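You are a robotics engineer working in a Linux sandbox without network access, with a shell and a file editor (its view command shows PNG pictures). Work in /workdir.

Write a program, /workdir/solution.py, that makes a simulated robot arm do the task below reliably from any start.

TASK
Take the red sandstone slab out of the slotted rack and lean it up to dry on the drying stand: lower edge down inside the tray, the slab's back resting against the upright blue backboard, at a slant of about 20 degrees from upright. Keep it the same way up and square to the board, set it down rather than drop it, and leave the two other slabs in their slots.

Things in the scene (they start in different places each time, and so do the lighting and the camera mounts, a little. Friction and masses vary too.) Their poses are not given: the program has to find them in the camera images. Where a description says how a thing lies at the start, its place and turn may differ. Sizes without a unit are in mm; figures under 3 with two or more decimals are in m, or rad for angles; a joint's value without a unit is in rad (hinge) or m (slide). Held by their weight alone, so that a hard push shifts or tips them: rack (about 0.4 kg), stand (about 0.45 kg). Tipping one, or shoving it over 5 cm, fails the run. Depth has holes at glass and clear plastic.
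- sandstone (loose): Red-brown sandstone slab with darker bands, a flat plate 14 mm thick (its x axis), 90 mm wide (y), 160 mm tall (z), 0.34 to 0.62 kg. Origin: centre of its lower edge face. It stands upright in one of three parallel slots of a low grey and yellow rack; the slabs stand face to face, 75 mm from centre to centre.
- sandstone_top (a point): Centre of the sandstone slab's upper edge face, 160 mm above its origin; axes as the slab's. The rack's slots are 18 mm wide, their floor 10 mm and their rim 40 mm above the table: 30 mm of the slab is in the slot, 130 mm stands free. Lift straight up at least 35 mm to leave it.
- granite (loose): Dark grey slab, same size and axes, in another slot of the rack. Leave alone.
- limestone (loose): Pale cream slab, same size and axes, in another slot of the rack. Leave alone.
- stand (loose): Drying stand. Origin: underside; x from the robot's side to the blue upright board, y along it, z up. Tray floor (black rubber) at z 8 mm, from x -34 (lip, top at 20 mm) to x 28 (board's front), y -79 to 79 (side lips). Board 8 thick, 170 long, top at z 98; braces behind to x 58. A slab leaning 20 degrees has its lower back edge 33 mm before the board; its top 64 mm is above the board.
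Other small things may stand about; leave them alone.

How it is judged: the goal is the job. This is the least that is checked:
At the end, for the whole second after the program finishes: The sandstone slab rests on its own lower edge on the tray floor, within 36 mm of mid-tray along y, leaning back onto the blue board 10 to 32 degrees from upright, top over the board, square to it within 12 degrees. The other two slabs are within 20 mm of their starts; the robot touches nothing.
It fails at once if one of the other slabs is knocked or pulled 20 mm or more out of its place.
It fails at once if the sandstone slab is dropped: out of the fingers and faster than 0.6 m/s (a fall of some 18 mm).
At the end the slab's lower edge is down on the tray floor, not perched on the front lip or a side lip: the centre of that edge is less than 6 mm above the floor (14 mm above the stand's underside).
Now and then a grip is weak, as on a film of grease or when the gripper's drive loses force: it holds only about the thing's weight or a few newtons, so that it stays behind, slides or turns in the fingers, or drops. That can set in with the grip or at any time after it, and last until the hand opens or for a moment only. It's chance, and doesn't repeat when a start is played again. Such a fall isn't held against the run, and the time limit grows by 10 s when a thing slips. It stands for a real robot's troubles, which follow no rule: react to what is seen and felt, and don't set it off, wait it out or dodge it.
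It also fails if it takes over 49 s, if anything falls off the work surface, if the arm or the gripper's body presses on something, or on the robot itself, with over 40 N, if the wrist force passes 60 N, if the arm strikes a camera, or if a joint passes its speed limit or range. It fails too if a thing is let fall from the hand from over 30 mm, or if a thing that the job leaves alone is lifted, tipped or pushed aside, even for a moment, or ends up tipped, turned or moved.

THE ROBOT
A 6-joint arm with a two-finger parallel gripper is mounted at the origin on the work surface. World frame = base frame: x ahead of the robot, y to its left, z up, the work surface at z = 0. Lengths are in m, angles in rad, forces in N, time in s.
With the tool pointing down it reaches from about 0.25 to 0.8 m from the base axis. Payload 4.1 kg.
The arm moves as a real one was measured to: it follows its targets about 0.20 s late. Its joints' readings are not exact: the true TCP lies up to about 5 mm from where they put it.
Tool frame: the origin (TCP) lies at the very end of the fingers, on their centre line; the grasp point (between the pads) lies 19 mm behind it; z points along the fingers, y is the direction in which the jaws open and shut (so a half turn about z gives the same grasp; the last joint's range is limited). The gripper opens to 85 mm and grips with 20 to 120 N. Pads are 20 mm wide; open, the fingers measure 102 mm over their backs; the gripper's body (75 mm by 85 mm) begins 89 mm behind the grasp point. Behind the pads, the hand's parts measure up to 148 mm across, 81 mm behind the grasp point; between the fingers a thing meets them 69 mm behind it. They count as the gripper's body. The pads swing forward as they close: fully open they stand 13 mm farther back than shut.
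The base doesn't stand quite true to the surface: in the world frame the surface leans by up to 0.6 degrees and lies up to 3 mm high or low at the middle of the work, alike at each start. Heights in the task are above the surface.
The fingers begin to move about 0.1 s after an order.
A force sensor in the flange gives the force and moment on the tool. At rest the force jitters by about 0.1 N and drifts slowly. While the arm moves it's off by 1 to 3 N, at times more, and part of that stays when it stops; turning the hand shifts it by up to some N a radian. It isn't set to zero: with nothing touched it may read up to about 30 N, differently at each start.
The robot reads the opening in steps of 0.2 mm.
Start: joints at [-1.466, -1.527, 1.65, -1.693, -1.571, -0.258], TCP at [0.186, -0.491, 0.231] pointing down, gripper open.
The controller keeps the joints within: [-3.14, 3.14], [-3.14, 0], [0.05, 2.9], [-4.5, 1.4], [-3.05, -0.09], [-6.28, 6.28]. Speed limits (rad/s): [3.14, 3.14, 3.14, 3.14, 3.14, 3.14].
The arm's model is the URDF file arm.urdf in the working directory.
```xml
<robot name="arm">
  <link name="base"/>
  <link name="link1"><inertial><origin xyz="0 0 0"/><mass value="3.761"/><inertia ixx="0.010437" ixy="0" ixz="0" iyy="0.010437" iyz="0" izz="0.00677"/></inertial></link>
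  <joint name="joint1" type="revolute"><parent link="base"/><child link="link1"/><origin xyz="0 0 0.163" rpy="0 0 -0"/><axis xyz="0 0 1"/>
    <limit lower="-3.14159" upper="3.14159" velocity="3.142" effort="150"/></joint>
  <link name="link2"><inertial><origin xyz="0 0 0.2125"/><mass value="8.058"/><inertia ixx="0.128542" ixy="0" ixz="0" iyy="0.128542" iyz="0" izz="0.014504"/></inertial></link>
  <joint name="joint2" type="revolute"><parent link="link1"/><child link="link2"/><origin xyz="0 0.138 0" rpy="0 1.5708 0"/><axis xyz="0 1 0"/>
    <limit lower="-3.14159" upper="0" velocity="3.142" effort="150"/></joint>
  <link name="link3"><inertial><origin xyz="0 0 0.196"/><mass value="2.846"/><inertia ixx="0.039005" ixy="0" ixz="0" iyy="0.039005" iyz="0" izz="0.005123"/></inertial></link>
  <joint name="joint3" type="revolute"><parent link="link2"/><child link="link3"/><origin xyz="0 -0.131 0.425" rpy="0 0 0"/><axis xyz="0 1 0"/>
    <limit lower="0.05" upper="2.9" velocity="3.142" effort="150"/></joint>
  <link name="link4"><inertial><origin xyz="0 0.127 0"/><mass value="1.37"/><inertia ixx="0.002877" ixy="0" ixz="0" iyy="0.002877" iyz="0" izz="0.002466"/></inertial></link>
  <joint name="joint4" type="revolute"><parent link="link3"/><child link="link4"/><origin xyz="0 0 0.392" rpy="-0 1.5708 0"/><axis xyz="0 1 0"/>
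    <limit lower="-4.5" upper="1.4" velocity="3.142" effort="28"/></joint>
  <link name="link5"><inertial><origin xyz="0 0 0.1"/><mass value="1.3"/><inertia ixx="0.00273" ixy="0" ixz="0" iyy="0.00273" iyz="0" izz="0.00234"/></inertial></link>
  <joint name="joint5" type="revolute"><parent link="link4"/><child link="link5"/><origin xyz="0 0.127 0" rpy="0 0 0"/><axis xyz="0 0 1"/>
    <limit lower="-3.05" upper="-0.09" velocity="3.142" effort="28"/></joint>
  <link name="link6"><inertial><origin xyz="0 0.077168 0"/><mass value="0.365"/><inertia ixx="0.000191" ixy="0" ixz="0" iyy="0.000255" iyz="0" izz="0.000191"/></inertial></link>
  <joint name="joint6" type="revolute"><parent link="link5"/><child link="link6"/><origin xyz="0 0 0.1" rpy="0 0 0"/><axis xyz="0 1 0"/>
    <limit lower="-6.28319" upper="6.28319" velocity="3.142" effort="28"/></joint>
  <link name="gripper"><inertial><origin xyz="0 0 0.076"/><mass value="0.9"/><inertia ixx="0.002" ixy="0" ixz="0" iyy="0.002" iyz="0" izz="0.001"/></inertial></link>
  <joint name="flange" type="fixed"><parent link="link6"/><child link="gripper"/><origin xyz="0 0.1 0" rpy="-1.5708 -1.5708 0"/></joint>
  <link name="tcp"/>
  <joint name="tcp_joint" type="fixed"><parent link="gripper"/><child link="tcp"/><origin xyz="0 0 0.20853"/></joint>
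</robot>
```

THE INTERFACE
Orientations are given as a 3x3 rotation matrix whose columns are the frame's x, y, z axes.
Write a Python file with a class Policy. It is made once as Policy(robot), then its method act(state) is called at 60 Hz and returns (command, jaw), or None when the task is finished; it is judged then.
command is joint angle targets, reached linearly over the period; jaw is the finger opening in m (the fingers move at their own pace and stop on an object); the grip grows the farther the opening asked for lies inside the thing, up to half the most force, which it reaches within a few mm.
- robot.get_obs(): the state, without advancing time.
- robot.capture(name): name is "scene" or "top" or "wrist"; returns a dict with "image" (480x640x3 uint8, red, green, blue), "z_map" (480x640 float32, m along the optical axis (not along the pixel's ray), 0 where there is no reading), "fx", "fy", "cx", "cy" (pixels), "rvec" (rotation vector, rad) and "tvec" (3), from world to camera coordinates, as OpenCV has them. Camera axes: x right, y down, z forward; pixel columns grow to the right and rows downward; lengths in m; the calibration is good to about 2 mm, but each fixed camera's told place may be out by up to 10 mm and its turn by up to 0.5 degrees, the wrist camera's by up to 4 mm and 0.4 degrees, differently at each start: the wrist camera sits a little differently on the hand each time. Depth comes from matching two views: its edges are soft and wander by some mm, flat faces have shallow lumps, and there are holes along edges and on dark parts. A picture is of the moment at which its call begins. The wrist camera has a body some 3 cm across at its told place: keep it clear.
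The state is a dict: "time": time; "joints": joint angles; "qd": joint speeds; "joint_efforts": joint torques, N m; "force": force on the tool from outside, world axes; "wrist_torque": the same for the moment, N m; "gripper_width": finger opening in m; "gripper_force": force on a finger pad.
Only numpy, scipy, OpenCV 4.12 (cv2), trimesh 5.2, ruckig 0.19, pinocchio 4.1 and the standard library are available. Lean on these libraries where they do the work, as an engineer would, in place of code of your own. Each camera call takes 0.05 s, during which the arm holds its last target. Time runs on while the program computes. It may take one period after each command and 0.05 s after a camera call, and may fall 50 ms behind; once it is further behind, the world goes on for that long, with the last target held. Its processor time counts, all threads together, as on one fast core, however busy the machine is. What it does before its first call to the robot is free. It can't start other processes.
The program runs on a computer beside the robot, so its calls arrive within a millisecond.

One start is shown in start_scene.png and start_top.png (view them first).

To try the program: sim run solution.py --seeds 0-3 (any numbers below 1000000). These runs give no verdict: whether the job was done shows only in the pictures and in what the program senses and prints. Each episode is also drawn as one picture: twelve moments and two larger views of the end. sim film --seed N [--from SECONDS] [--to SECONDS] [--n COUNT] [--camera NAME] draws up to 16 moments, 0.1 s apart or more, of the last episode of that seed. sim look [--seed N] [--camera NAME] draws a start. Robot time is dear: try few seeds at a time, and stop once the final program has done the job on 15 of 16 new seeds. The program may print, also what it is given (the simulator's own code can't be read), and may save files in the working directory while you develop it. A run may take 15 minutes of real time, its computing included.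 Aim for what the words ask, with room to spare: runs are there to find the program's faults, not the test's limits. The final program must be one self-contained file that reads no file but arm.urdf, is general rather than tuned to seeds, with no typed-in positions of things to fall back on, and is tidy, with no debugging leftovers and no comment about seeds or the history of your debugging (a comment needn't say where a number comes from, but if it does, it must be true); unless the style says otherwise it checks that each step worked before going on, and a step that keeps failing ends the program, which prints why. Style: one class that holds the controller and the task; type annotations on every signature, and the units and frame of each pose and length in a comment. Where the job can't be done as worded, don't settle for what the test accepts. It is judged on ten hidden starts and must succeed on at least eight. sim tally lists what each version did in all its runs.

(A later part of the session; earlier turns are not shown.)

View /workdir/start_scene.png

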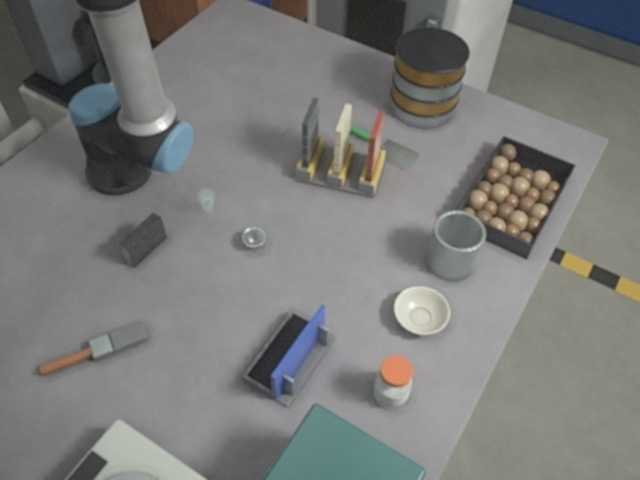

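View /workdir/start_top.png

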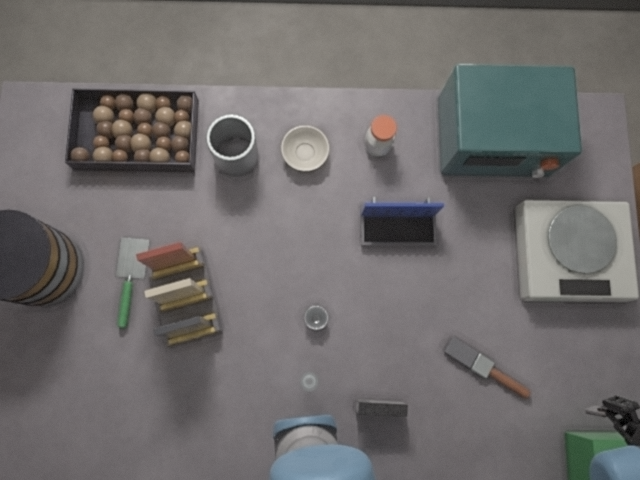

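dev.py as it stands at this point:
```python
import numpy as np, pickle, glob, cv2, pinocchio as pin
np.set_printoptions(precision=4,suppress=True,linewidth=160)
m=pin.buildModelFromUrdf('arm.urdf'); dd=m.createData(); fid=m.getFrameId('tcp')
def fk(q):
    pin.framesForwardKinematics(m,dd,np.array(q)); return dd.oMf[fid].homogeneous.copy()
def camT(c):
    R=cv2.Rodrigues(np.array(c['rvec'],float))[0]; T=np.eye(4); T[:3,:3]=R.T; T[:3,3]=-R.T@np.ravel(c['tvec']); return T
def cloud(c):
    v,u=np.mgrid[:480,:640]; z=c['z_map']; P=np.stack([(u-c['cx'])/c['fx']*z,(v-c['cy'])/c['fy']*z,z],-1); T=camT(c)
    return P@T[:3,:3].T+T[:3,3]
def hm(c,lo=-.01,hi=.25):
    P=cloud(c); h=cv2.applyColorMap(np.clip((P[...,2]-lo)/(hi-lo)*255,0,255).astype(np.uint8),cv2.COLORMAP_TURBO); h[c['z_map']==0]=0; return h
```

```bash
cd /workdir; cat > solution.py <<'E'
"""Take the sandstone slab out of its rack and lean it on the drying stand.

The slab is gripped deep from above and carried upright and low, watched by the wrist
camera: if it slides, it lands while still between the fingers and is gripped anew. It is
stood on the tray floor by touch, then guided onto the board between loose fingers.

Units are m, rad, N and s. Poses are 4x4 matrices. Frames:
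  world  the robot's base frame.
  tool   origin at the fingertips, z along the fingers, y the jaws' direction.
  slab   origin at the centre of the lower edge, x through the plate away from the robot, z up.
  stand  origin on the underside, x towards the board, y along it, z up.
A "height" is measured from the table's surface.
"""
from collections import deque
from collections.abc import Generator, Sequence
from typing import Any

import cv2
import numpy as np
import pinocchio as pin
from ruckig import InputParameter, Ruckig, Trajectory
from scipy import ndimage, sparse
from scipy.sparse.csgraph import dijkstra
from scipy.spatial.transform import Rotation, Slerp

Array = np.ndarray
Step = Generator[None, None, Any]  # yields once per control period

PERIOD = 1 / 60  # s

# Slab, m, slab frame.
THICKNESS, WIDTH, LENGTH = 0.014, 0.090, 0.160
# Rack, m: heights of a slot's floor and rim; half sizes of the rim in the racked slab's x, y.
SLOT_FLOOR, SLOT_RIM, SLOT_HALF = 0.010, 0.040, (0.022, 0.060)
# Stand, m, stand frame.
TRAY_FLOOR, TRAY_FRONT, TRAY_HALF, LIP_TOP = 0.008, -0.034, 0.079, 0.020
BOARD_FRONT, BOARD_TOP, BOARD_LENGTH = 0.028, 0.098, 0.170
LEAN = np.radians(20)  # from upright
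# Stand x (m) of the upright slab that tips over its lower back edge into that lean.
FOOT_X = BOARD_FRONT - (BOARD_TOP - TRAY_FLOOR) * np.tan(LEAN) - THICKNESS / 2

# Hand, m.
TOOL_AXES = np.array([[0.0, -1, 0], [-1, 0, 0], [0, 0, -1]])  # tool axes, slab frame
PAD_HALF = 0.010  # half a pad's width, tool x
GRIP_DEPTH, GUIDE_DEPTH = 0.068, 0.028  # fingertips below the slab's top: carrying, leaning
JAW_OPEN, JAW_CLEAR, JAW_LOOSE = 0.085, 0.038, 0.022  # finger openings
GUIDE_PLAY = 0.002  # between the slab and each finger while leaning
VIEW_HEIGHT = 0.24  # of the fingertips while surveying

# Motion.
TRAVEL_SPEED, NEAR_SPEED, CARRY_SPEED = 0.5, 0.10, 0.15  # m/s
LEAN_SPEED, TOUCH_SPEED = 0.03, 0.008  # m/s
TURN_RADIUS = 0.25  # m of path that one radian of turning counts as
BUMP_FORCE, CARRY_FORCE, TOUCH_FORCE = 18.0, 10.0, 2.5  # N, change that stops a move
FIRM_GRIP = 30.0  # N on a pad
SLIP_SHIFT, SLIP_TURN = 0.003, np.radians(3)  # m, rad: slab relative to the tool
TRIES, CARRY_TRIES = 3, 7

# Height map, m, world x and y.
MAP_CORNER, MAP_CELL, MAP_SHAPE = np.array([0.15, -0.60]), 0.005, (150, 240)
REACH = (0.30, 0.78)  # m from the base axis


class Policy:
    """Controller and task. The task is a generator that act() advances once per period."""

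    def __init__(self, robot: Any) -> None:
        self.robot = robot
        self.model = pin.buildModelFromUrdf("arm.urdf")
        self.data = self.model.createData()
        self.tcp = self.model.getFrameId("tcp")
        self.state = robot.get_obs()
        self.target = np.array(self.state["joints"])  # rad, commanded joints
        self.jaw = JAW_OPEN  # m, commanded opening
        self.forces: deque[Array] = deque(maxlen=8)  # N, world axes, latest readings
        self.mount = np.eye(4)  # wrist camera pose, tool frame
        self.level = np.eye(3)  # tilt of the table, world frame
        self.stand = np.eye(4)  # stand pose, world frame
        self.slot = np.eye(4)  # pose of the slab in its slot, world frame
        self.held = np.eye(4)  # pose of the gripped slab, tool frame
        self.terrain = np.zeros(MAP_SHAPE, np.float32)  # m, heights without the slab
        self.clearance = 0.012  # m, between the carried slab and what is below it
        self.script = self._task()

    def act(self, state: dict[str, Any]) -> tuple[Array, float] | None:
        """Return joint targets (rad) and the finger opening (m), or None at the end."""
        self.state = state
        self.forces.append(np.array(state["force"]))
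        try:
            next(self.script)
        except StopIteration:
            return None
        except RuntimeError as reason:
            print(f"Stopped at {state['time']:.1f} s: {reason}.")
            return None
        return self.target, self.jaw

    # ---------------------------------------------------------------- task

    def _task(self) -> Step:
        """Do the whole job."""
        yield from self._survey()
        yield from self._travel(self._tool_on(self.slot, -0.020), JAW_CLEAR)
        yield from self._grip()
        yield from self._stand_in_tray()
        yield from self._lean()
        yield from self._inspect()

    def _survey(self) -> Step:
        """Find stand and slab from overhead, measure both from close by, and map the table."""
        self._calibrate_wrist()
        overhead, slab, stand = yield from self._retry(self._search)
        yield from self._travel(self._stand_viewpoint(stand), JAW_OPEN)
        stand_view, self.stand = yield from self._retry(self._measure_stand, stand)
        self.level = self._tilt(self.stand[:3, 2])

        over_slab = self._tool_on(self._upright(slab[:3, 3], self._yaw(slab)),
                                  SLOT_FLOOR + LENGTH - VIEW_HEIGHT)
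        over_slab[:3, 3] -= over_slab[:3, :2] @ self.mount[:2, 3]
        yield from self._travel(over_slab, JAW_OPEN)
        rack_view, self.slot = yield from self._retry(self._measure_racked_slab)

        # World xy (m) by which the overhead camera is out.
        shift = (self.stand - stand + self.slot - slab)[:2, 3] / 2
        overhead[:, :2] += shift
        self.terrain = self._map_table(overhead, np.vstack([stand_view, rack_view]))

    def _grip(self) -> Step:
        """Bring the open fingers down round the standing slab and close them on it."""
        for _ in range(TRIES):
            slab = yield from self._retry(self._slab_pose)
            yield from self._go(self._tool_on(slab, GRIP_DEPTH), NEAR_SPEED)
            yield from self._set_jaw(0.0)
            if self._grip_is_firm():
                self.held = yield from self._retry(self._slab_in_tool)
                return
            print(f"{self.state['time']:.1f} s: the grip is not firm; gripping again.")
            yield from self._set_jaw(JAW_LOOSE)
        raise RuntimeError("the fingers get no firm hold of the slab")

    def _stand_in_tray(self) -> Step:
        """Carry the slab until it stands at its place in the tray, between loose fingers."""
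        stuck = False  # the last slip, too, was over uneven ground
        for _ in range(CARRY_TRIES):
            outcome = yield from self._carry()
            if outcome != "done":
                print(f"{self.state['time']:.1f} s: {outcome} while carrying.")
            self.held = yield from self._retry(self._slab_in_tool)
            if outcome == "contact":
                self.clearance += 0.010
                continue
            support, is_level = self._support(self._tool_pose() @ self.held)
            if is_level:
                yield from self._set_down(support)
                yield from self._set_jaw(JAW_LOOSE)
                if self._is_ready((yield from self._retry(self._slab_pose))):
                    return
                yield from self._grip()
            elif stuck:
                yield from self._set_down(support)
                yield from self._renew_grip()
            stuck = not is_level and not stuck
        raise RuntimeError("the slab could not be brought to its place in the tray")

    def _carry(self) -> Step:
        """Lift the slab and take it to just above its place; return how the move ended."""
        goal = self.stand @ self._pose(np.eye(3), [FOOT_X, 0, TRAY_FLOOR + 0.006])
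        route = self._plan_route(self._tool_pose() @ self.held, goal)
        grip = np.linalg.inv(self.held)  # tool pose, slab frame
        legs = [(route[:1], NEAR_SPEED, BUMP_FORCE, 0.1),
                (route[1:], CARRY_SPEED, CARRY_FORCE, 0.1),
                ([goal], NEAR_SPEED, CARRY_FORCE, 0.3)]
        for slabs, speed, force, settle in legs:
            outcome = yield from self._move([slab @ grip for slab in slabs], speed,
                                            max_force=force, settle=settle, watch=True)
            if outcome != "done":
                return outcome
        return "done"

    def _set_down(self, support: float) -> Step:
        """Lower the held slab by touch onto a surface at world z = support (m)."""
        for _ in range(TRIES):
            slab = self._tool_pose() @ self.held
            gap = self._lowest(slab) - support  # m
            if gap > 0.008:
                above = self._upright([*slab[:2, 3], support + 0.005], self._yaw(slab))
                yield from self._move([above @ np.linalg.inv(self.held)], NEAR_SPEED,
                                      max_force=CARRY_FORCE)
                gap = 0.005
            below = self._tool_pose()
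            below[2, 3] -= max(gap, 0.0) + 0.004
            outcome = yield from self._move([below], TOUCH_SPEED, max_force=TOUCH_FORCE,
                                            settle=0.2)
            self.held = yield from self._retry(self._slab_in_tool)
            gap = self._lowest(self._tool_pose() @ self.held) - support
            if gap < 0.003:
                return
        if outcome != "contact":
            raise RuntimeError("no support was felt under the slab")

    def _renew_grip(self) -> Step:
        """Open and shut the fingers too briefly for a perched slab to topple."""
        self.jaw = JAW_LOOSE
        yield from self._wait(0.1)
        yield from self._set_jaw(0.0)
        self.held = yield from self._retry(self._slab_in_tool)

    def _lean(self) -> Step:
        """Tip the standing slab over its lower back edge onto the board, and let go."""
        slab = yield from self._retry(self._slab_pose)
        foot = (np.linalg.inv(self.stand) @ slab)[0, 3] + THICKNESS / 2  # m, stand x
        rest = np.arctan2(BOARD_FRONT - foot, BOARD_TOP - TRAY_FLOOR)
        slab = self._upright(slab[:3, 3], self._yaw(slab))
        # The upright fingers bracket the slab: one at its top back edge, one at its face.
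        tools, jaws = [], []
        for angle in np.linspace(0, rest, 20):
            back = THICKNESS / 2 + LENGTH * np.sin(angle)  # m, slab x before tipping
            span = THICKNESS / np.cos(angle) + GUIDE_DEPTH * np.tan(angle)  # m, slab x
            tips = [back - span / 2, 0, LENGTH * np.cos(angle) - GUIDE_DEPTH]
            tools.append(slab @ self._pose(TOOL_AXES, tips))
            jaws.append(span + 2 * GUIDE_PLAY)
        yield from self._go(tools[0], NEAR_SPEED, settle=0.2)
        if (yield from self._move(tools[1:], LEAN_SPEED, jaws=jaws[1:])) != "done":
            raise RuntimeError("the slab jammed while it was being leant")
        for self.jaw in np.linspace(jaws[-1], jaws[-1] + 0.020, 30):
            yield
        yield from self._wait(0.2)
        clear = tools[-1].copy()
        clear[2, 3] = self.stand[2, 3] + VIEW_HEIGHT - 0.02
        yield from self._go(clear, 2 * NEAR_SPEED, settle=0.0)

    def _inspect(self) -> Step:
        """Look at the result and report it."""
        yield from self._travel(self._stand_viewpoint(self.stand), JAW_OPEN)
        lean, skew, foot = yield from self._retry(self._measure_result)
        report = (f"lean {np.degrees(lean):.1f} deg, skew {np.degrees(skew):.1f} deg, lower "
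                  f"edge at {np.round(foot * 1000, 1)} mm in the stand frame")
        if (abs(lean - LEAN) > np.radians(6) or abs(skew) > np.radians(8)
                or abs(foot[1]) > 0.025 or foot[2] > TRAY_FLOOR + 0.006):
            raise RuntimeError(f"the slab does not rest as it should: {report}")
        print(f"Done at {self.state['time']:.1f} s: {report}.")

    def _grip_is_firm(self) -> bool:
        """Tell whether the fingers press firmly on something as thick as the slab."""
        return (abs(self.state["gripper_width"] - THICKNESS) < 0.004
                and self.state["gripper_force"] > FIRM_GRIP)

    def _has_slipped(self) -> bool:
        """Tell from the wrist camera whether the slab has moved in the fingers."""
        seen = self._slab_in_tool()
        if seen is None:
            return True
        moved = np.linalg.inv(self.held) @ seen  # slab frame
        pinch = np.array([0, 0, LENGTH, 1])  # m, slab frame
        return (np.linalg.norm(moved @ pinch - pinch) > SLIP_SHIFT
                or abs(moved[1, 2]) > SLIP_TURN)

    def _is_ready(self, slab: Array) -> bool:
        """Tell whether the slab (world pose) stands where leaning it starts from."""
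        local = np.linalg.inv(self.stand) @ slab
        error = local[:3, 3] - [FOOT_X, 0, TRAY_FLOOR]  # m, stand frame
        return bool(np.all(np.abs(error) < [0.004, 0.015, 0.005])
                    and Rotation.from_matrix(local[:3, :3]).magnitude() < np.radians(4))

    def _support(self, slab: Array) -> tuple[float, bool]:
        """Return the world z (m) of what is under the slab (world pose), and if it is level."""
        ground = self._ground(slab[:2, 3])
        in_slot = np.linalg.solve(self.slot, slab)[:3, 3]  # m, frame of the racked slab
        if np.all(np.abs(in_slot[:2]) < 0.003) or self._in_slot(slab):
            return self.slot[2, 3], True
        corners = self._apply(np.linalg.inv(self.stand) @ slab, self._lower_corners())
        if np.all((corners[:, :2] > [TRAY_FRONT + 0.002, 0.002 - TRAY_HALF])
                  & (corners[:, :2] < [BOARD_FRONT, TRAY_HALF - 0.002])):
            return self.stand[2, 3] + TRAY_FLOOR, True
        height = self._look_up(self._under_slab(self._yaw(slab), 0.003), slab[None, :2, 3])[0]
        return (ground, True) if height < 0.007 else (ground + height, False)

    def _in_slot(self, slab: Array) -> bool:
        """Tell whether the slab (world pose) has its lower edge below its slot's rim."""
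        x, y, z = np.linalg.solve(self.slot, slab)[:3, 3]  # m, frame of the racked slab
        return abs(x) < 0.010 and abs(y) < 0.010 and z < SLOT_RIM - SLOT_FLOOR - 0.005

    # ---------------------------------------------------------------- motion

    def _move(self, tools: Sequence[Array], speed: float, max_force: float = BUMP_FORCE,
              settle: float = 0.4, watch: bool = False,
              jaws: Sequence[float] | None = None) -> Step:
        """Move through tool poses (world) at speed (m/s), then wait settle (s) for the arm.

        jaws gives an opening (m) for each pose. Returns "done"; or halts and returns
        "contact" if the force changes by max_force (N), "slip" if the watched slab moves.
        """
        poses = np.array([self._forward(self.target), *tools])
        turns = Rotation.from_matrix(poses[:, :3, :3])
        lengths = np.hypot(np.linalg.norm(np.diff(poses[:, :3, 3], axis=0), axis=1),
                           TURN_RADIUS * (turns[:-1].inv() * turns[1:]).magnitude())
        marks = np.concatenate([[0], np.cumsum(lengths + 1e-7)])  # m along the path
        slerp = Slerp(marks, turns)
        profile = self._speed_profile(marks[-1], speed)
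        openings = None if jaws is None else [self.jaw, *jaws]
        baseline = np.mean(self.forces, axis=0)
        clock, last = 0.0, self.robot.get_obs()["time"]
        while clock < profile.duration + settle:
            force = np.mean(list(self.forces)[-2:], axis=0) - baseline
            if np.linalg.norm(force) > max_force:
                yield from self._halt()
                return "contact"
            if watch and (not self._grip_is_firm() or self._has_slipped()):
                yield from self._halt()
                return "slip"
            now = self.robot.get_obs()["time"]
            clock += np.clip(now - last, PERIOD, 5 * PERIOD)
            last = now
            mark = np.clip(profile.at_time(min(clock, profile.duration))[0][0], 0, marks[-1])
            place = [np.interp(mark, marks, axis) for axis in poses[:, :3, 3].T]
            self.target = self._inverse(self._pose(slerp(mark).as_matrix(), place))
            if openings is not None:
                self.jaw = float(np.interp(mark, marks, openings))
            yield
        return "done"

    def _go(self, tool: Array, speed: float, settle: float = 0.4) -> Step:
        """Move straight to a tool pose (world) through what should be free space."""
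        if (yield from self._move([tool], speed, settle=settle)) != "done":
            raise RuntimeError("the hand ran into something")

    def _travel(self, tool: Array, jaw: float) -> Step:
        """Move to a tool pose (world) above the things on the table, with an opening (m)."""
        self.jaw = jaw
        yield from self._go(tool, TRAVEL_SPEED)

    def _halt(self) -> Step:
        """Stop where the arm is now, rather than where its lagging motion would end."""
        self.target = np.array(self.state["joints"])
        yield from self._wait(0.35)

    def _set_jaw(self, opening: float) -> Step:
        """Order a finger opening (m) and wait for the fingers."""
        self.jaw = opening
        gap = abs(max(opening, THICKNESS) - self.state["gripper_width"])  # m
        yield from self._wait(0.25 + gap / 0.12)

    def _retry(self, measure: Any, *args: Any) -> Step:
        """Repeat a measurement until it gives a result, and return that."""
        for _ in range(TRIES):
            result = measure(*args)
            if result is not None:
                return result
            yield from self._wait(0.1)
        raise RuntimeError(f"the cameras gave no result for '{measure.__name__.strip('_')}'")

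    @staticmethod
    def _wait(seconds: float) -> Step:
        """Hold the targets for a time (s)."""
        for _ in range(round(seconds / PERIOD)):
            yield

    @staticmethod
    def _speed_profile(length: float, speed: float) -> Trajectory:
        """Return a jerk-limited rest-to-rest motion over length (m) at speed (m/s)."""
        request, profile = InputParameter(1), Trajectory(1)
        request.current_position, request.target_position = [0.0], [length]
        request.max_velocity = [speed]
        request.max_acceleration = [max(0.5, 2.5 * speed)]
        request.max_jerk = [8.0]
        Ruckig(1).calculate(request, profile)
        return profile

    def _forward(self, joints: Array) -> Array:
        """Return the tool pose (world) for joint angles (rad)."""
        pin.framesForwardKinematics(self.model, self.data, np.asarray(joints))
        return self.data.oMf[self.tcp].homogeneous.copy()

    def _inverse(self, tool: Array) -> Array:
        """Return the joint angles (rad) near the present targets for a tool pose (world)."""
        joints = self.target.copy()
        for _ in range(20):
            error = pin.log6(np.linalg.solve(self._forward(joints), tool)).vector
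            if np.abs(error).max() < 1e-6:
                if np.all((joints > self.model.lowerPositionLimit + 0.02)
                          & (joints < self.model.upperPositionLimit - 0.02)):
                    return joints
                break
            jacobian = pin.computeFrameJacobian(self.model, self.data, joints, self.tcp)
            joints += np.linalg.solve(jacobian, error)
        raise RuntimeError("a pose is out of the arm's reach")

    def _tool_pose(self) -> Array:
        """Return the measured tool pose (world)."""
        return self._forward(self.state["joints"])

    # ---------------------------------------------------------------- route

    def _plan_route(self, start: Array, goal: Array) -> list[Array]:
        """Return slab poses (world) on a low route from above start to above goal (world)."""
        first, last = self._yaw(start), self._yaw(goal)
        yaws = np.linspace(first, last, 2 + int(abs(last - first) / np.radians(10)))
        stride = 2  # map cells per search cell
        cell = stride * MAP_CELL  # m
        heights = np.array([self._under_slab(yaw, 0.022)[::stride, ::stride] for yaw in yaws])
        cost = 1 + 20 * heights + 100 * np.maximum(heights - 0.05, 0)
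        radius = np.linalg.norm(self._cell_centres()[::stride, ::stride], axis=-1)
        cost[:, (radius < REACH[0]) | (radius > REACH[1])] += 100
        cost += ndimage.gaussian_filter(cost, (0, 1, 1)) / 2

        nodes = np.arange(cost.size).reshape(cost.shape)
        links = [(nodes[:, 1:], nodes[:, :-1], cell), (nodes[..., 1:], nodes[..., :-1], cell),
                 (nodes[:, 1:, 1:], nodes[:, :-1, :-1], cell * np.sqrt(2)),
                 (nodes[:, 1:, :-1], nodes[:, :-1, 1:], cell * np.sqrt(2)),
                 (nodes[1:], nodes[:-1], cell)]
        tails = np.concatenate([a.ravel() for a, _, _ in links])
        heads = np.concatenate([b.ravel() for _, b, _ in links])
        spans = np.concatenate([np.full(a.size, span) for a, _, span in links])
        weights = spans * (cost.flat[tails] + cost.flat[heads])
        graph = sparse.csr_matrix((weights, (tails, heads)), shape=(cost.size, cost.size))
        source = nodes[(0, *np.round((start[:2, 3] - MAP_CORNER) / cell).astype(int))]
        chain = [nodes[(-1, *np.round((goal[:2, 3] - MAP_CORNER) / cell).astype(int))]]
        _, previous = dijkstra(graph, directed=False, indices=source, return_predecessors=True)
        while chain[-1] != source:
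            chain.append(previous[chain[-1]])
        layers, rows, columns = np.unravel_index(chain[::-1], cost.shape)

        # Rows of world x, y (m) and yaw (rad), smoothed with both ends kept in place.
        path = np.column_stack([np.column_stack([rows, columns]) * cell + MAP_CORNER,
                                yaws[layers]])
        path[0, :2], path[-1, :2] = start[:2, 3], goal[:2, 3]
        padded = np.pad(path, ((8, 8), (0, 0)), mode="reflect", reflect_type="odd")
        path = np.column_stack([ndimage.gaussian_filter1d(column, sigma)[8:-8]
                                for column, sigma in zip(padded.T, (1.5, 1.5, 2.0))])

        needed = np.array([self._look_up(self._under_slab(yaw, 0.012), path[:, :2])
                           for yaw in yaws])
        nearest = np.abs(yaws[:, None] - path[:, 2]).argmin(axis=0)
        needed = np.maximum(needed[nearest, np.arange(len(path))], 0.005) + self.clearance
        marks = np.cumsum(np.linalg.norm(np.diff(path[:, :2], axis=0, prepend=path[:1, :2]),
                                         axis=1))
        ramped = np.max(needed - 0.7 * np.abs(marks[:, None] - marks), axis=1)
        return [self._upright([x, y, self._ground(np.array([x, y])) + height], yaw)
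                for (x, y, yaw), height in zip(path, ramped)]

    def _under_slab(self, yaw: float, margin: float) -> Array:
        """Map the least height (m) of the slab at yaw (rad) that clears things by margin (m)."""
        offsets = np.moveaxis(np.mgrid[-18:19, -18:19], 0, -1) * MAP_CELL  # m, world axes
        local = np.abs(offsets @ Rotation.from_euler("z", yaw).as_matrix()[:2, :2])
        heights = np.zeros_like(self.terrain)
        # Half sizes (m, slab x and y) and lowest slab z (m) of the slab and of the knuckles.
        for half, bottom in (((THICKNESS / 2, WIDTH / 2), 0.0), ((0.060, 0.020), LENGTH + 0.010)):
            outline = np.all(local <= np.add(half, margin), axis=-1).astype(np.uint8)
            heights = np.maximum(heights, cv2.dilate(self.terrain, outline) - bottom)
        return heights

    def _map_table(self, overhead: Array, close: Array) -> Array:
        """Merge overhead and wrist points (m: world x, y, height) into a height map."""
        coarse, fine = self._rasterise(overhead), self._rasterise(close)
        # The wrist camera may have only the foot of a tall thing in view.
        terrain = np.where((fine < 0) | (fine > SLOT_RIM + 0.01), np.maximum(coarse, fine), fine)
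        terrain = np.where(terrain < 0, ndimage.maximum_filter(terrain, 3), terrain)
        terrain[terrain < 0] = LENGTH  # unseen, as under glass
        centres = self._cell_centres()
        in_slot = (centres - self.slot[:2, 3]) @ self.slot[:2, :2]
        terrain[np.all(np.abs(in_slot) < SLOT_HALF, axis=-1)] = SLOT_RIM
        x, y = np.moveaxis((centres - self.stand[:2, 3]) @ self.stand[:2, :2], -1, 0)
        beside = np.abs(y) < BOARD_LENGTH / 2 + MAP_CELL / 2
        terrain[beside & (x > TRAY_FRONT - 0.008) & (x < BOARD_FRONT)] = LIP_TOP
        terrain[beside & (np.abs(x - BOARD_FRONT - 0.004) < 0.006)] = BOARD_TOP
        return terrain

    @staticmethod
    def _rasterise(points: Array) -> Array:
        """Return each map cell's greatest height (m) among points (world xy, height), or -1."""
        cells = np.round((points[:, :2] - MAP_CORNER) / MAP_CELL).astype(int)
        inside = np.all((cells >= 0) & (cells < MAP_SHAPE), axis=1)
        grid = np.full(MAP_SHAPE, -1, np.float32)
        np.maximum.at(grid, tuple(cells[inside].T),
                      np.maximum(points[inside, 2], 0).astype(np.float32))
        return grid

    @staticmethod
    def _cell_centres() -> Array:
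        """Return the world xy (m) of every map cell."""
        return np.moveaxis(np.indices(MAP_SHAPE), 0, -1) * MAP_CELL + MAP_CORNER

    @staticmethod
    def _look_up(grid: Array, places: Array) -> Array:
        """Return a map's values at places (m, world xy)."""
        return ndimage.map_coordinates(grid, ((places - MAP_CORNER) / MAP_CELL).T, order=0,
                                       mode="nearest")

    def _ground(self, place: Array) -> float:
        """Return the table's world z (m) at a place (m, world xy) between rack and stand."""
        rack, stand = self.slot[:3, 3] - [0, 0, SLOT_FLOOR], self.stand[:3, 3]
        way = (stand - rack)[:2]
        share = np.clip((place - rack[:2]) @ way / (way @ way), 0, 1)
        return float(rack[2] + share * (stand[2] - rack[2]))

    # ---------------------------------------------------------------- perception

    def _calibrate_wrist(self) -> None:
        """Correct the wrist camera's told place so that the open pads are where they must be."""
        shot = self.robot.capture("wrist")
        self.mount = np.linalg.solve(self._tool_pose(), self._camera_pose(shot))
        points = self._apply(self.mount, self._cloud(shot)[0])  # m, tool frame
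        pads = points[(points[:, 2] > -0.065) & (points[:, 2] < -0.020)]
        left, right = pads[pads[:, 1] < -0.025], pads[pads[:, 1] > 0.025]
        if min(len(left), len(right)) < 100:
            raise RuntimeError("the wrist camera does not see the fingers")
        self.mount[0, 3] -= np.percentile(pads[:, 0], 85) - PAD_HALF
        self.mount[1, 3] -= (np.percentile(left[:, 1], 80) + np.percentile(right[:, 1], 20)) / 2

    def _search(self) -> tuple[Array, Array, Array] | None:
        """Return overhead points (m: world xy, height) and rough world poses of slab and stand."""
        shot = self.robot.capture("top")
        points, colours = self._cloud(shot)
        points, table = self._over_table(self._apply(self._camera_pose(shot), points))
        slab = self._find_slab(points, colours, table)
        board = self._find_bar(points[self._is_blue(colours) & (points[:, 2] > 0.06)
                                      & (points[:, 2] < 0.12)], BOARD_LENGTH, table)
        if slab is None or board is None:
            return None
        return points, slab, board @ self._pose(np.eye(3), [-BOARD_FRONT - 0.002, 0, 0])

    def _measure_stand(self, rough: Array) -> tuple[Array, Array] | None:
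        """Return wrist points (m: world xy, height) and the stand pose near rough (world)."""
        points, colours, table = self._wrist_view()
        near = np.linalg.norm(points[:, :2] - rough[:2, 3], axis=1) < 0.13
        board = points[near & self._is_blue(colours)]
        face = board[(board[:, 2] > 0.030) & (board[:, 2] < BOARD_TOP - 0.008)]
        top = board[np.abs(board[:, 2] - BOARD_TOP) < 0.004]
        if len(face) < 200 or len(top) < 100:
            return None
        for tolerance in (0.005, 0.003, 0.002):  # m
            centre, normal = self._fit_line(face[:, :2])
            face = face[np.abs((face[:, :2] - centre) @ normal) < tolerance]
        along = np.array([-normal[1], normal[0]])
        ends = np.percentile((top[:, :2] - centre) @ along, [0.5, 99.5])
        if abs(np.ptp(ends) - BOARD_LENGTH) > 0.020:
            return None
        origin = centre + along * ends.mean() - normal * BOARD_FRONT
        return points, self._on_table(table, origin, normal)

    def _measure_racked_slab(self) -> tuple[Array, Array] | None:
        """Return wrist points (m: world xy, height) and the slab's pose (world) in its slot."""
        points, colours, table = self._wrist_view()
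        slab = self._find_slab(points, colours, table)
        return None if slab is None else (points, slab)

    def _find_slab(self, points: Array, colours: Array, table: Array) -> Array | None:
        """Return the racked slab's pose (world) from points (m: world xy, height)."""
        red, green, blue = colours.T
        is_top = np.abs(points[:, 2] - SLOT_FLOOR - LENGTH) < 0.015
        slab = self._find_bar(points[is_top & (red > 1.2 * green) & (green < 1.4 * blue)],
                              WIDTH, table)
        return None if slab is None else slab @ self._pose(np.eye(3), [0, 0, SLOT_FLOOR])

    def _find_bar(self, points: Array, length: float, table: Array) -> Array | None:
        """Find a thin bar of a length (m) in points (m: world xy, height).

        Returns the pose (world) on the table under its middle, with y along the bar.
        """
        labels, _ = ndimage.label(ndimage.binary_dilation(self._rasterise(points) >= 0))
        owners = self._look_up(labels, points[:, :2])
        counts = np.bincount(owners, minlength=1)
        for label in np.argsort(-counts):
            if label == 0 or counts[label] < 30:
                continue
            bar = points[owners == label, :2]
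            centre, normal = self._fit_line(bar)
            along = np.array([-normal[1], normal[0]])
            ends = np.percentile((bar - centre) @ along, [1, 99])
            if abs(np.ptp(ends) / length - 1) < 0.3 and np.std(bar @ normal) < 0.010:
                return self._on_table(table, centre + along * ends.mean(), normal)
        return None

    def _slab_in_tool(self) -> Array | None:
        """Return the pose (tool frame) of the slab between or just under the fingers."""
        points, colours = self._cloud(self.robot.capture("wrist"), stride=2)
        points = self._apply(self.mount, points[colours[:, 0] > 1.12 * colours[:, 1]])
        x, y, z = points.T
        opening = self.state["gripper_width"]
        is_finger = (np.abs(x) < 0.020) & ((np.abs(y) > opening / 2 - 0.002) | (z < -0.085))
        points = points[~is_finger & (np.abs(x) < 0.09) & (np.abs(y) < opening / 2 + 0.002)
                        & (z > -0.110) & (z < 0.050)]
        if len(points) < 150:
            return None

        # The upper edge is the line in the tool's x-z plane that holds the most points.
        flat = points[:, ::2]
        sample = flat[::1 + len(flat) // 600]
        angles = np.radians(np.arange(-44, 45, 2))
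        normals = np.column_stack([-np.sin(angles), np.cos(angles)])
        bins = np.round((normals @ sample.T + 0.2) / 0.002).astype(int)
        votes = np.array([np.bincount(row, minlength=200) for row in bins])
        best, level = np.unravel_index(votes.argmax(), votes.shape)
        down, offset = normals[best], level * 0.002 - 0.2
        for _ in range(3):
            top = points[np.abs(flat @ down - offset) < 0.002]
            if len(top) < 100:
                return None
            centre, down = self._fit_line(top[:, ::2])
            down *= np.sign(down[1])
            offset = centre @ down
        down, along = np.array([down[0], 0, down[1]]), np.array([down[1], 0, -down[0]])
        reach = top @ along
        end = np.percentile(reach, 99) + 0.0015  # depth rounds the corner off a little
        if end - np.percentile(reach, 1) < 0.020:
            return None

        slope, middle = 0.0, 0.0  # closed pads centre and align the slab
        if opening > THICKNESS + 0.003:
            seen = (top[:, 0] > 0.015) | (top[:, 2] > 0)  # not hidden by a finger
            if np.count_nonzero(seen) < 50:
                return None
            if np.ptp(reach[seen]) > 0.07:
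                slope = np.polyfit(reach[seen], top[seen, 1], 1)[0]
            sideways = top[seen, 1] - slope * (reach[seen] - end + WIDTH / 2)
            middle = np.percentile(sideways, [5, 95]).mean()
        origin = along * (end - WIDTH / 2) + down * (offset + LENGTH) + [0, middle, 0]
        along = (along + [0, slope, 0]) / np.hypot(1, slope)
        return self._pose(np.column_stack([np.cross(along, down), -along, -down]), origin)

    def _slab_pose(self) -> Array | None:
        """Return the pose (world) of the slab between or just under the fingers."""
        seen = self._slab_in_tool()
        return None if seen is None else self._tool_pose() @ seen

    def _measure_result(self) -> tuple[float, float, Array] | None:
        """Return the slab's lean, skew (rad) and lower edge centre (m), in the stand frame."""
        points, colours, _ = self._wrist_view()
        points[:, :2] = (points[:, :2] - self.stand[:2, 3]) @ self.stand[:2, :2]
        slab = points[(colours[:, 0] > 1.2 * colours[:, 1]) & (points[:, 2] > LIP_TOP)
                      & np.all(np.abs(points[:, :2]) < [0.08, 0.10], axis=1)]
        face = slab[slab[:, 2] < 0.14]
        for tolerance in (0.006, 0.003, 0.002):  # m
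            if len(face) < 500:
                return None
            centre = face.mean(axis=0)
            normal = np.linalg.eigh(np.cov(face.T))[1][:, 0]
            face = face[np.abs((face - centre) @ normal) < tolerance]
        normal *= np.sign(normal[0])
        lean, skew = np.arcsin(-normal[2]), np.arctan2(normal[1], normal[0])
        axes = Rotation.from_euler("yz", [lean, skew]).as_matrix()  # slab axes, stand frame
        local = (slab - centre) @ axes
        foot = [THICKNESS / 2, np.percentile(local[:, 1], [1, 99]).mean(),
                np.percentile(local[:, 2], 98) - LENGTH]
        return float(lean), float(skew), centre + axes @ foot

    def _wrist_view(self) -> tuple[Array, Array, Array]:
        """Return the scene's points (m: world xy, height), their colours and the table plane."""
        shot = self.robot.capture("wrist")
        depth = shot["z_map"]
        kernel = np.ones((3, 3), np.uint8)
        nearest = cv2.erode(np.where(depth > 0, depth, np.float32(10)), kernel)
        smeared = cv2.dilate(depth, kernel) - nearest > 0.015  # blur across an outline
        points, colours = self._cloud({**shot, "z_map": np.where(smeared, 0, depth)})
        points = self._apply(self.mount, points)
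        beyond_hand = points[:, 2] > 0.010
        points, table = self._over_table(self._apply(self._tool_pose(), points[beyond_hand]))
        return points, colours[beyond_hand], table

    def _over_table(self, points: Array) -> tuple[Array, Array]:
        """Fit the table z = a x + b y + c to points (m, world); return (x, y, height), (a, b, c)."""
        sample = points[::25]
        design = np.column_stack([sample[:, :2], np.ones(len(sample))])
        table = np.array([0, 0, np.median(sample[np.abs(sample[:, 2]) < 0.03, 2])])
        for tolerance in (0.012, 0.006, 0.004, 0.003):  # m
            on_table = np.abs(design @ table - sample[:, 2]) < tolerance
            table = np.linalg.lstsq(design[on_table], sample[on_table, 2], rcond=None)[0]
        # Heights, and places straight below on the table, both along its normal.
        heights = points[:, 2] - points[:, :2] @ table[:2] - table[2]
        return np.column_stack([points[:, :2] + heights[:, None] * table[:2], heights]), table

    @staticmethod
    def _cloud(shot: dict[str, Any], stride: int = 1) -> tuple[Array, Array]:
        """Return a picture's points (m, camera frame) and their RGB colours."""
        depth = shot["z_map"][::stride, ::stride]
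        valid = depth > 0
        rows, columns = np.nonzero(valid)
        z = depth[valid]
        points = np.column_stack([(columns * stride - shot["cx"]) / shot["fx"] * z,
                                  (rows * stride - shot["cy"]) / shot["fy"] * z, z])
        return points, shot["image"][::stride, ::stride][valid].astype(np.float32)

    def _camera_pose(self, shot: dict[str, Any]) -> Array:
        """Return a camera's told pose (world)."""
        turn = Rotation.from_rotvec(np.ravel(shot["rvec"])).as_matrix()
        return np.linalg.inv(self._pose(turn, np.ravel(shot["tvec"])))

    @staticmethod
    def _is_blue(colours: Array) -> Array:
        """Tell which RGB colours are the board's blue."""
        return (colours[:, 2] > 1.3 * colours[:, 0]) & (colours[:, 2] > 1.2 * colours[:, 1])

    # ---------------------------------------------------------------- geometry

    def _stand_viewpoint(self, stand: Array) -> Array:
        """Return the tool pose (world) from which the stand (world pose) is seen from its front."""
        return stand @ self._pose(TOOL_AXES, [-0.07, 0.035, VIEW_HEIGHT])

    def _tool_on(self, slab: Array, depth: float) -> Array:
        """Return the tool pose (world) with the tips depth (m) below the slab's (world) top."""
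        return slab @ self._pose(TOOL_AXES, [0, 0, LENGTH - depth])

    def _upright(self, place: Sequence[float], yaw: float) -> Array:
        """Return the pose (world) square to the table at a place (m, world) and yaw (rad)."""
        return self._pose(self.level @ Rotation.from_euler("z", yaw).as_matrix(), place)

    def _on_table(self, table: Array, place: Array, facing: Array) -> Array:
        """Return the pose (world) on the table plane at place (m, world xy), x along facing."""
        turn = Rotation.from_euler("z", np.arctan2(facing[1], facing[0])).as_matrix()
        return self._pose(self._tilt(np.array([-table[0], -table[1], 1])) @ turn,
                          [*place, place @ table[:2] + table[2]])

    def _lowest(self, slab: Array) -> float:
        """Return the world z (m) of the lowest corner of the slab (world pose)."""
        return float(self._apply(slab, self._lower_corners())[:, 2].min())

    @staticmethod
    def _lower_corners() -> Array:
        """Return the corners of the slab's lower edge face (m, slab frame)."""
        return np.array([[x * THICKNESS / 2, y * WIDTH / 2, 0] for x in (-1, 1) for y in (-1, 1)])

    @staticmethod
    def _fit_line(points: Array) -> tuple[Array, Array]:
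        """Return the centre of 2D points (m) and their line's normal, away from the origin."""
        centre = points.mean(axis=0)
        normal = np.linalg.eigh(np.cov(points.T))[1][:, 0]
        return centre, normal if normal @ centre > 0 else -normal

    @staticmethod
    def _tilt(up: Array) -> Array:
        """Return the smallest rotation that takes the z axis to the direction up."""
        return Rotation.align_vectors([up], [[0, 0, 1]])[0].as_matrix()

    @staticmethod
    def _yaw(pose: Array) -> float:
        """Return the heading (rad) of a pose's x axis about the z axis of its parent frame."""
        return float(np.arctan2(pose[1, 0], pose[0, 0]))

    @staticmethod
    def _pose(turn: Array, place: Sequence[float]) -> Array:
        """Return the pose made of a rotation matrix and a place (m)."""
        pose = np.eye(4)
        pose[:3, :3], pose[:3, 3] = turn, place
        return pose

    @staticmethod
    def _apply(pose: Array, points: Array) -> Array:
        """Take points (m) from a pose's own frame to its parent frame."""
        return points @ pose[:3, :3].T + pose[:3, 3]
E
cat > off.py <<'E'
from dev import *
import time, solution as S
def draw(p,route):
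    im=cv2.resize(cv2.applyColorMap(np.clip(p.terrain/.2*255,0,255).astype(np.uint8),cv2.COLORMAP_TURBO),None,fx=4,fy=4,interpolation=cv2.INTER_NEAREST)
    for T in route:
        a=[tuple(int(v) for v in (((T@[0,y,0,1])[:2]-S.MAP_CORNER)/S.MAP_CELL*4+2)[::-1]) for y in(-.045,.045)]
        cv2.line(im,*a,(255,255,255) if T[2,3]<.035 else (255,0,255) if T[2,3]<.06 else (0,0,255),1)
    return im[::-1,::-1]
class R:
    def get_obs(s): return s.c['st']
    def capture(s,n): return s.c
if __name__=='__main__':
  ims=[]
  for n in(0,1):
    log,caps=pickle.load(open(f'data/p{n}.pkl','rb')); r=R(); r.c=caps[0]; p=S.Policy(r)
    def at(i): r.c=caps[i]; p.state=r.c['st']
    at(1); p._calibrate_wrist(); print(p.mount[:3,3])
    at(0); t=time.time(); ov,sl,st=p._search(); print(time.time()-t,sl[:3,3],p._yaw(sl),st[:3,3],p._yaw(st))
    at(2); t=time.time(); sv,p.stand=p._measure_stand(st); print(time.time()-t,p.stand[:3,3],p._yaw(p.stand),p.stand[:3,2]); p.level=p._tilt(p.stand[:3,2])
    at(3); rv,p.slot=p._measure_racked_slab(); print(p.slot[:3,3],p._yaw(p.slot),p.slot[:3,2])
    ov[:,:2]+=(p.stand-st+p.slot-sl)[:2,3]/2; t=time.time(); p.terrain=p._map_table(ov,np.vstack([sv,rv])); print(time.time()-t)
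    for i in(4,5,6,7,10,15,20):
        at(i); t=time.time(); T=p._slab_in_tool(); t=time.time()-t; W=p._tool_pose()@T; print(caps[i]['tag'],round(t,4),T[:3,3],T[:3,2],W[:3,3],p._yaw(W))
    t=time.time(); route=p._plan_route(p.slot,p.stand@p._pose(np.eye(3),[S.FOOT_X,0,.014])); print(time.time()-t,np.array([T[2,3] for T in route]).round(3))
    ims.append(draw(p,route))
  cv2.imwrite('m.png',np.hstack(ims))
E
python off.py
```

View /workdir/m.png

```text
[ 0.0749 -0.0162 -0.1896]
0.031110286712646484 [ 0.5224 -0.1693  0.006 ] 0.16159246379387313 [0.6112 0.2345 0.0001] -0.06469213720245838
0.03687310218811035 [ 0.615   0.2202 -0.0009] -0.051469495170067256 [ 0.0112 -0.0086  0.9999]
[ 0.5311 -0.1812  0.0079] 0.1655323517039975 [ 0.009  -0.0135  0.9999]
0.051732778549194336
above 0.0035 [-0.0022  0.003   0.1799] [ 0.0158 -0.     -0.9999] [ 0.5324 -0.1813  0.0081] 0.16127407698574467
around 0.0033 [-0.0013  0.0037  0.0918] [ 0.0159 -0.     -0.9999] [ 0.532  -0.1823  0.0083] 0.1623599997462337
grip 0.0029 [-0.0016  0.      0.0918] [ 0.0195 -0.     -0.9998] [ 0.5355 -0.1816  0.0084] 0.16227593295833814
lifted 0.0029 [-0.0018  0.      0.0918] [ 0.0199 -0.     -0.9998] [ 0.5351 -0.181   0.0517] 0.16238454016408435
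watch 0.003 [-0.0017  0.      0.0918] [ 0.0196 -0.     -0.9998] [ 0.5351 -0.1809  0.0516] 0.16238456561565884
watch 0.0029 [-0.0016  0.      0.0917] [ 0.0192 -0.     -0.9998] [ 0.5336 -0.1722  0.0516] 0.1621447345076018
watch 0.0032 [-0.0016  0.      0.0917] [ 0.0185 -0.     -0.9998] [ 0.5281 -0.137   0.0517] 0.1622166065629537
0.018835067749023438 [0.05  0.05  0.05  0.05  0.05  0.05  0.05  0.05  0.05  0.05  0.05  0.05  0.043 0.036 0.029 0.022 0.016 0.015 0.015 0.015 0.015 0.015 0.015 0.015 0.015 0.016
 0.022 0.022 0.022 0.022 0.022 0.022 0.022 0.022 0.022 0.022 0.022 0.021 0.031 0.031 0.031 0.031 0.031]
[ 0.0761 -0.0196 -0.1896]
0.03224802017211914 [0.5552 0.2604 0.0157] -0.16206746151516302 [ 0.5986 -0.2155  0.0027] -0.2721801894432789
0.032240867614746094 [ 0.5855 -0.212  -0.0038] -0.2720681695007493 [ 0.013  -0.0119  0.9998]
[0.5421 0.2578 0.0093] -0.14058244507690162 [ 0.016  -0.0072  0.9998]
0.05556225776672363
above 0.0033 [ 0.001  -0.0006  0.1803] [ 0.004 -0.    -1.   ] [0.5451 0.2566 0.009 ] -0.14158959065104626
around 0.0033 [ 0.0017 -0.001   0.0922] [ 0.0065 -0.     -1.    ] [0.5454 0.2559 0.0091] -0.14107200005686663
grip 0.003 [0.0019 0.     0.0923] [ 0.0077 -0.     -1.    ] [0.5446 0.2559 0.0092] -0.14113208748646403
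lifted 0.003 [0.0016 0.     0.0923] [ 0.0084 -0.     -1.    ] [0.5441 0.256  0.0525] -0.14115622380551462
watch 0.0029 [0.0016 0.     0.0923] [ 0.0081 -0.     -1.    ] [0.544  0.2559 0.0525] -0.14114422049155367
watch 0.0029 [0.0014 0.     0.0923] [ 0.0091 -0.     -1.    ] [0.5428 0.2473 0.0525] -0.14088022368143646
watch 0.0029 [0.0016 0.     0.0923] [ 0.0079 -0.     -1.    ] [0.5379 0.2117 0.0526] -0.14106020306388
0.011930704116821289 [0.051 0.051 0.051 0.051 0.051 0.051 0.051 0.051 0.051 0.051 0.051 0.051 0.046 0.039 0.032 0.025 0.023 0.023 0.023 0.022 0.015 0.015 0.015 0.015 0.015 0.015
 0.015 0.015 0.015 0.014 0.014 0.014 0.014 0.014 0.014 0.014 0.014 0.014 0.014 0.014 0.014 0.014 0.014 0.021 0.029 0.028 0.028 0.028 0.028]
```

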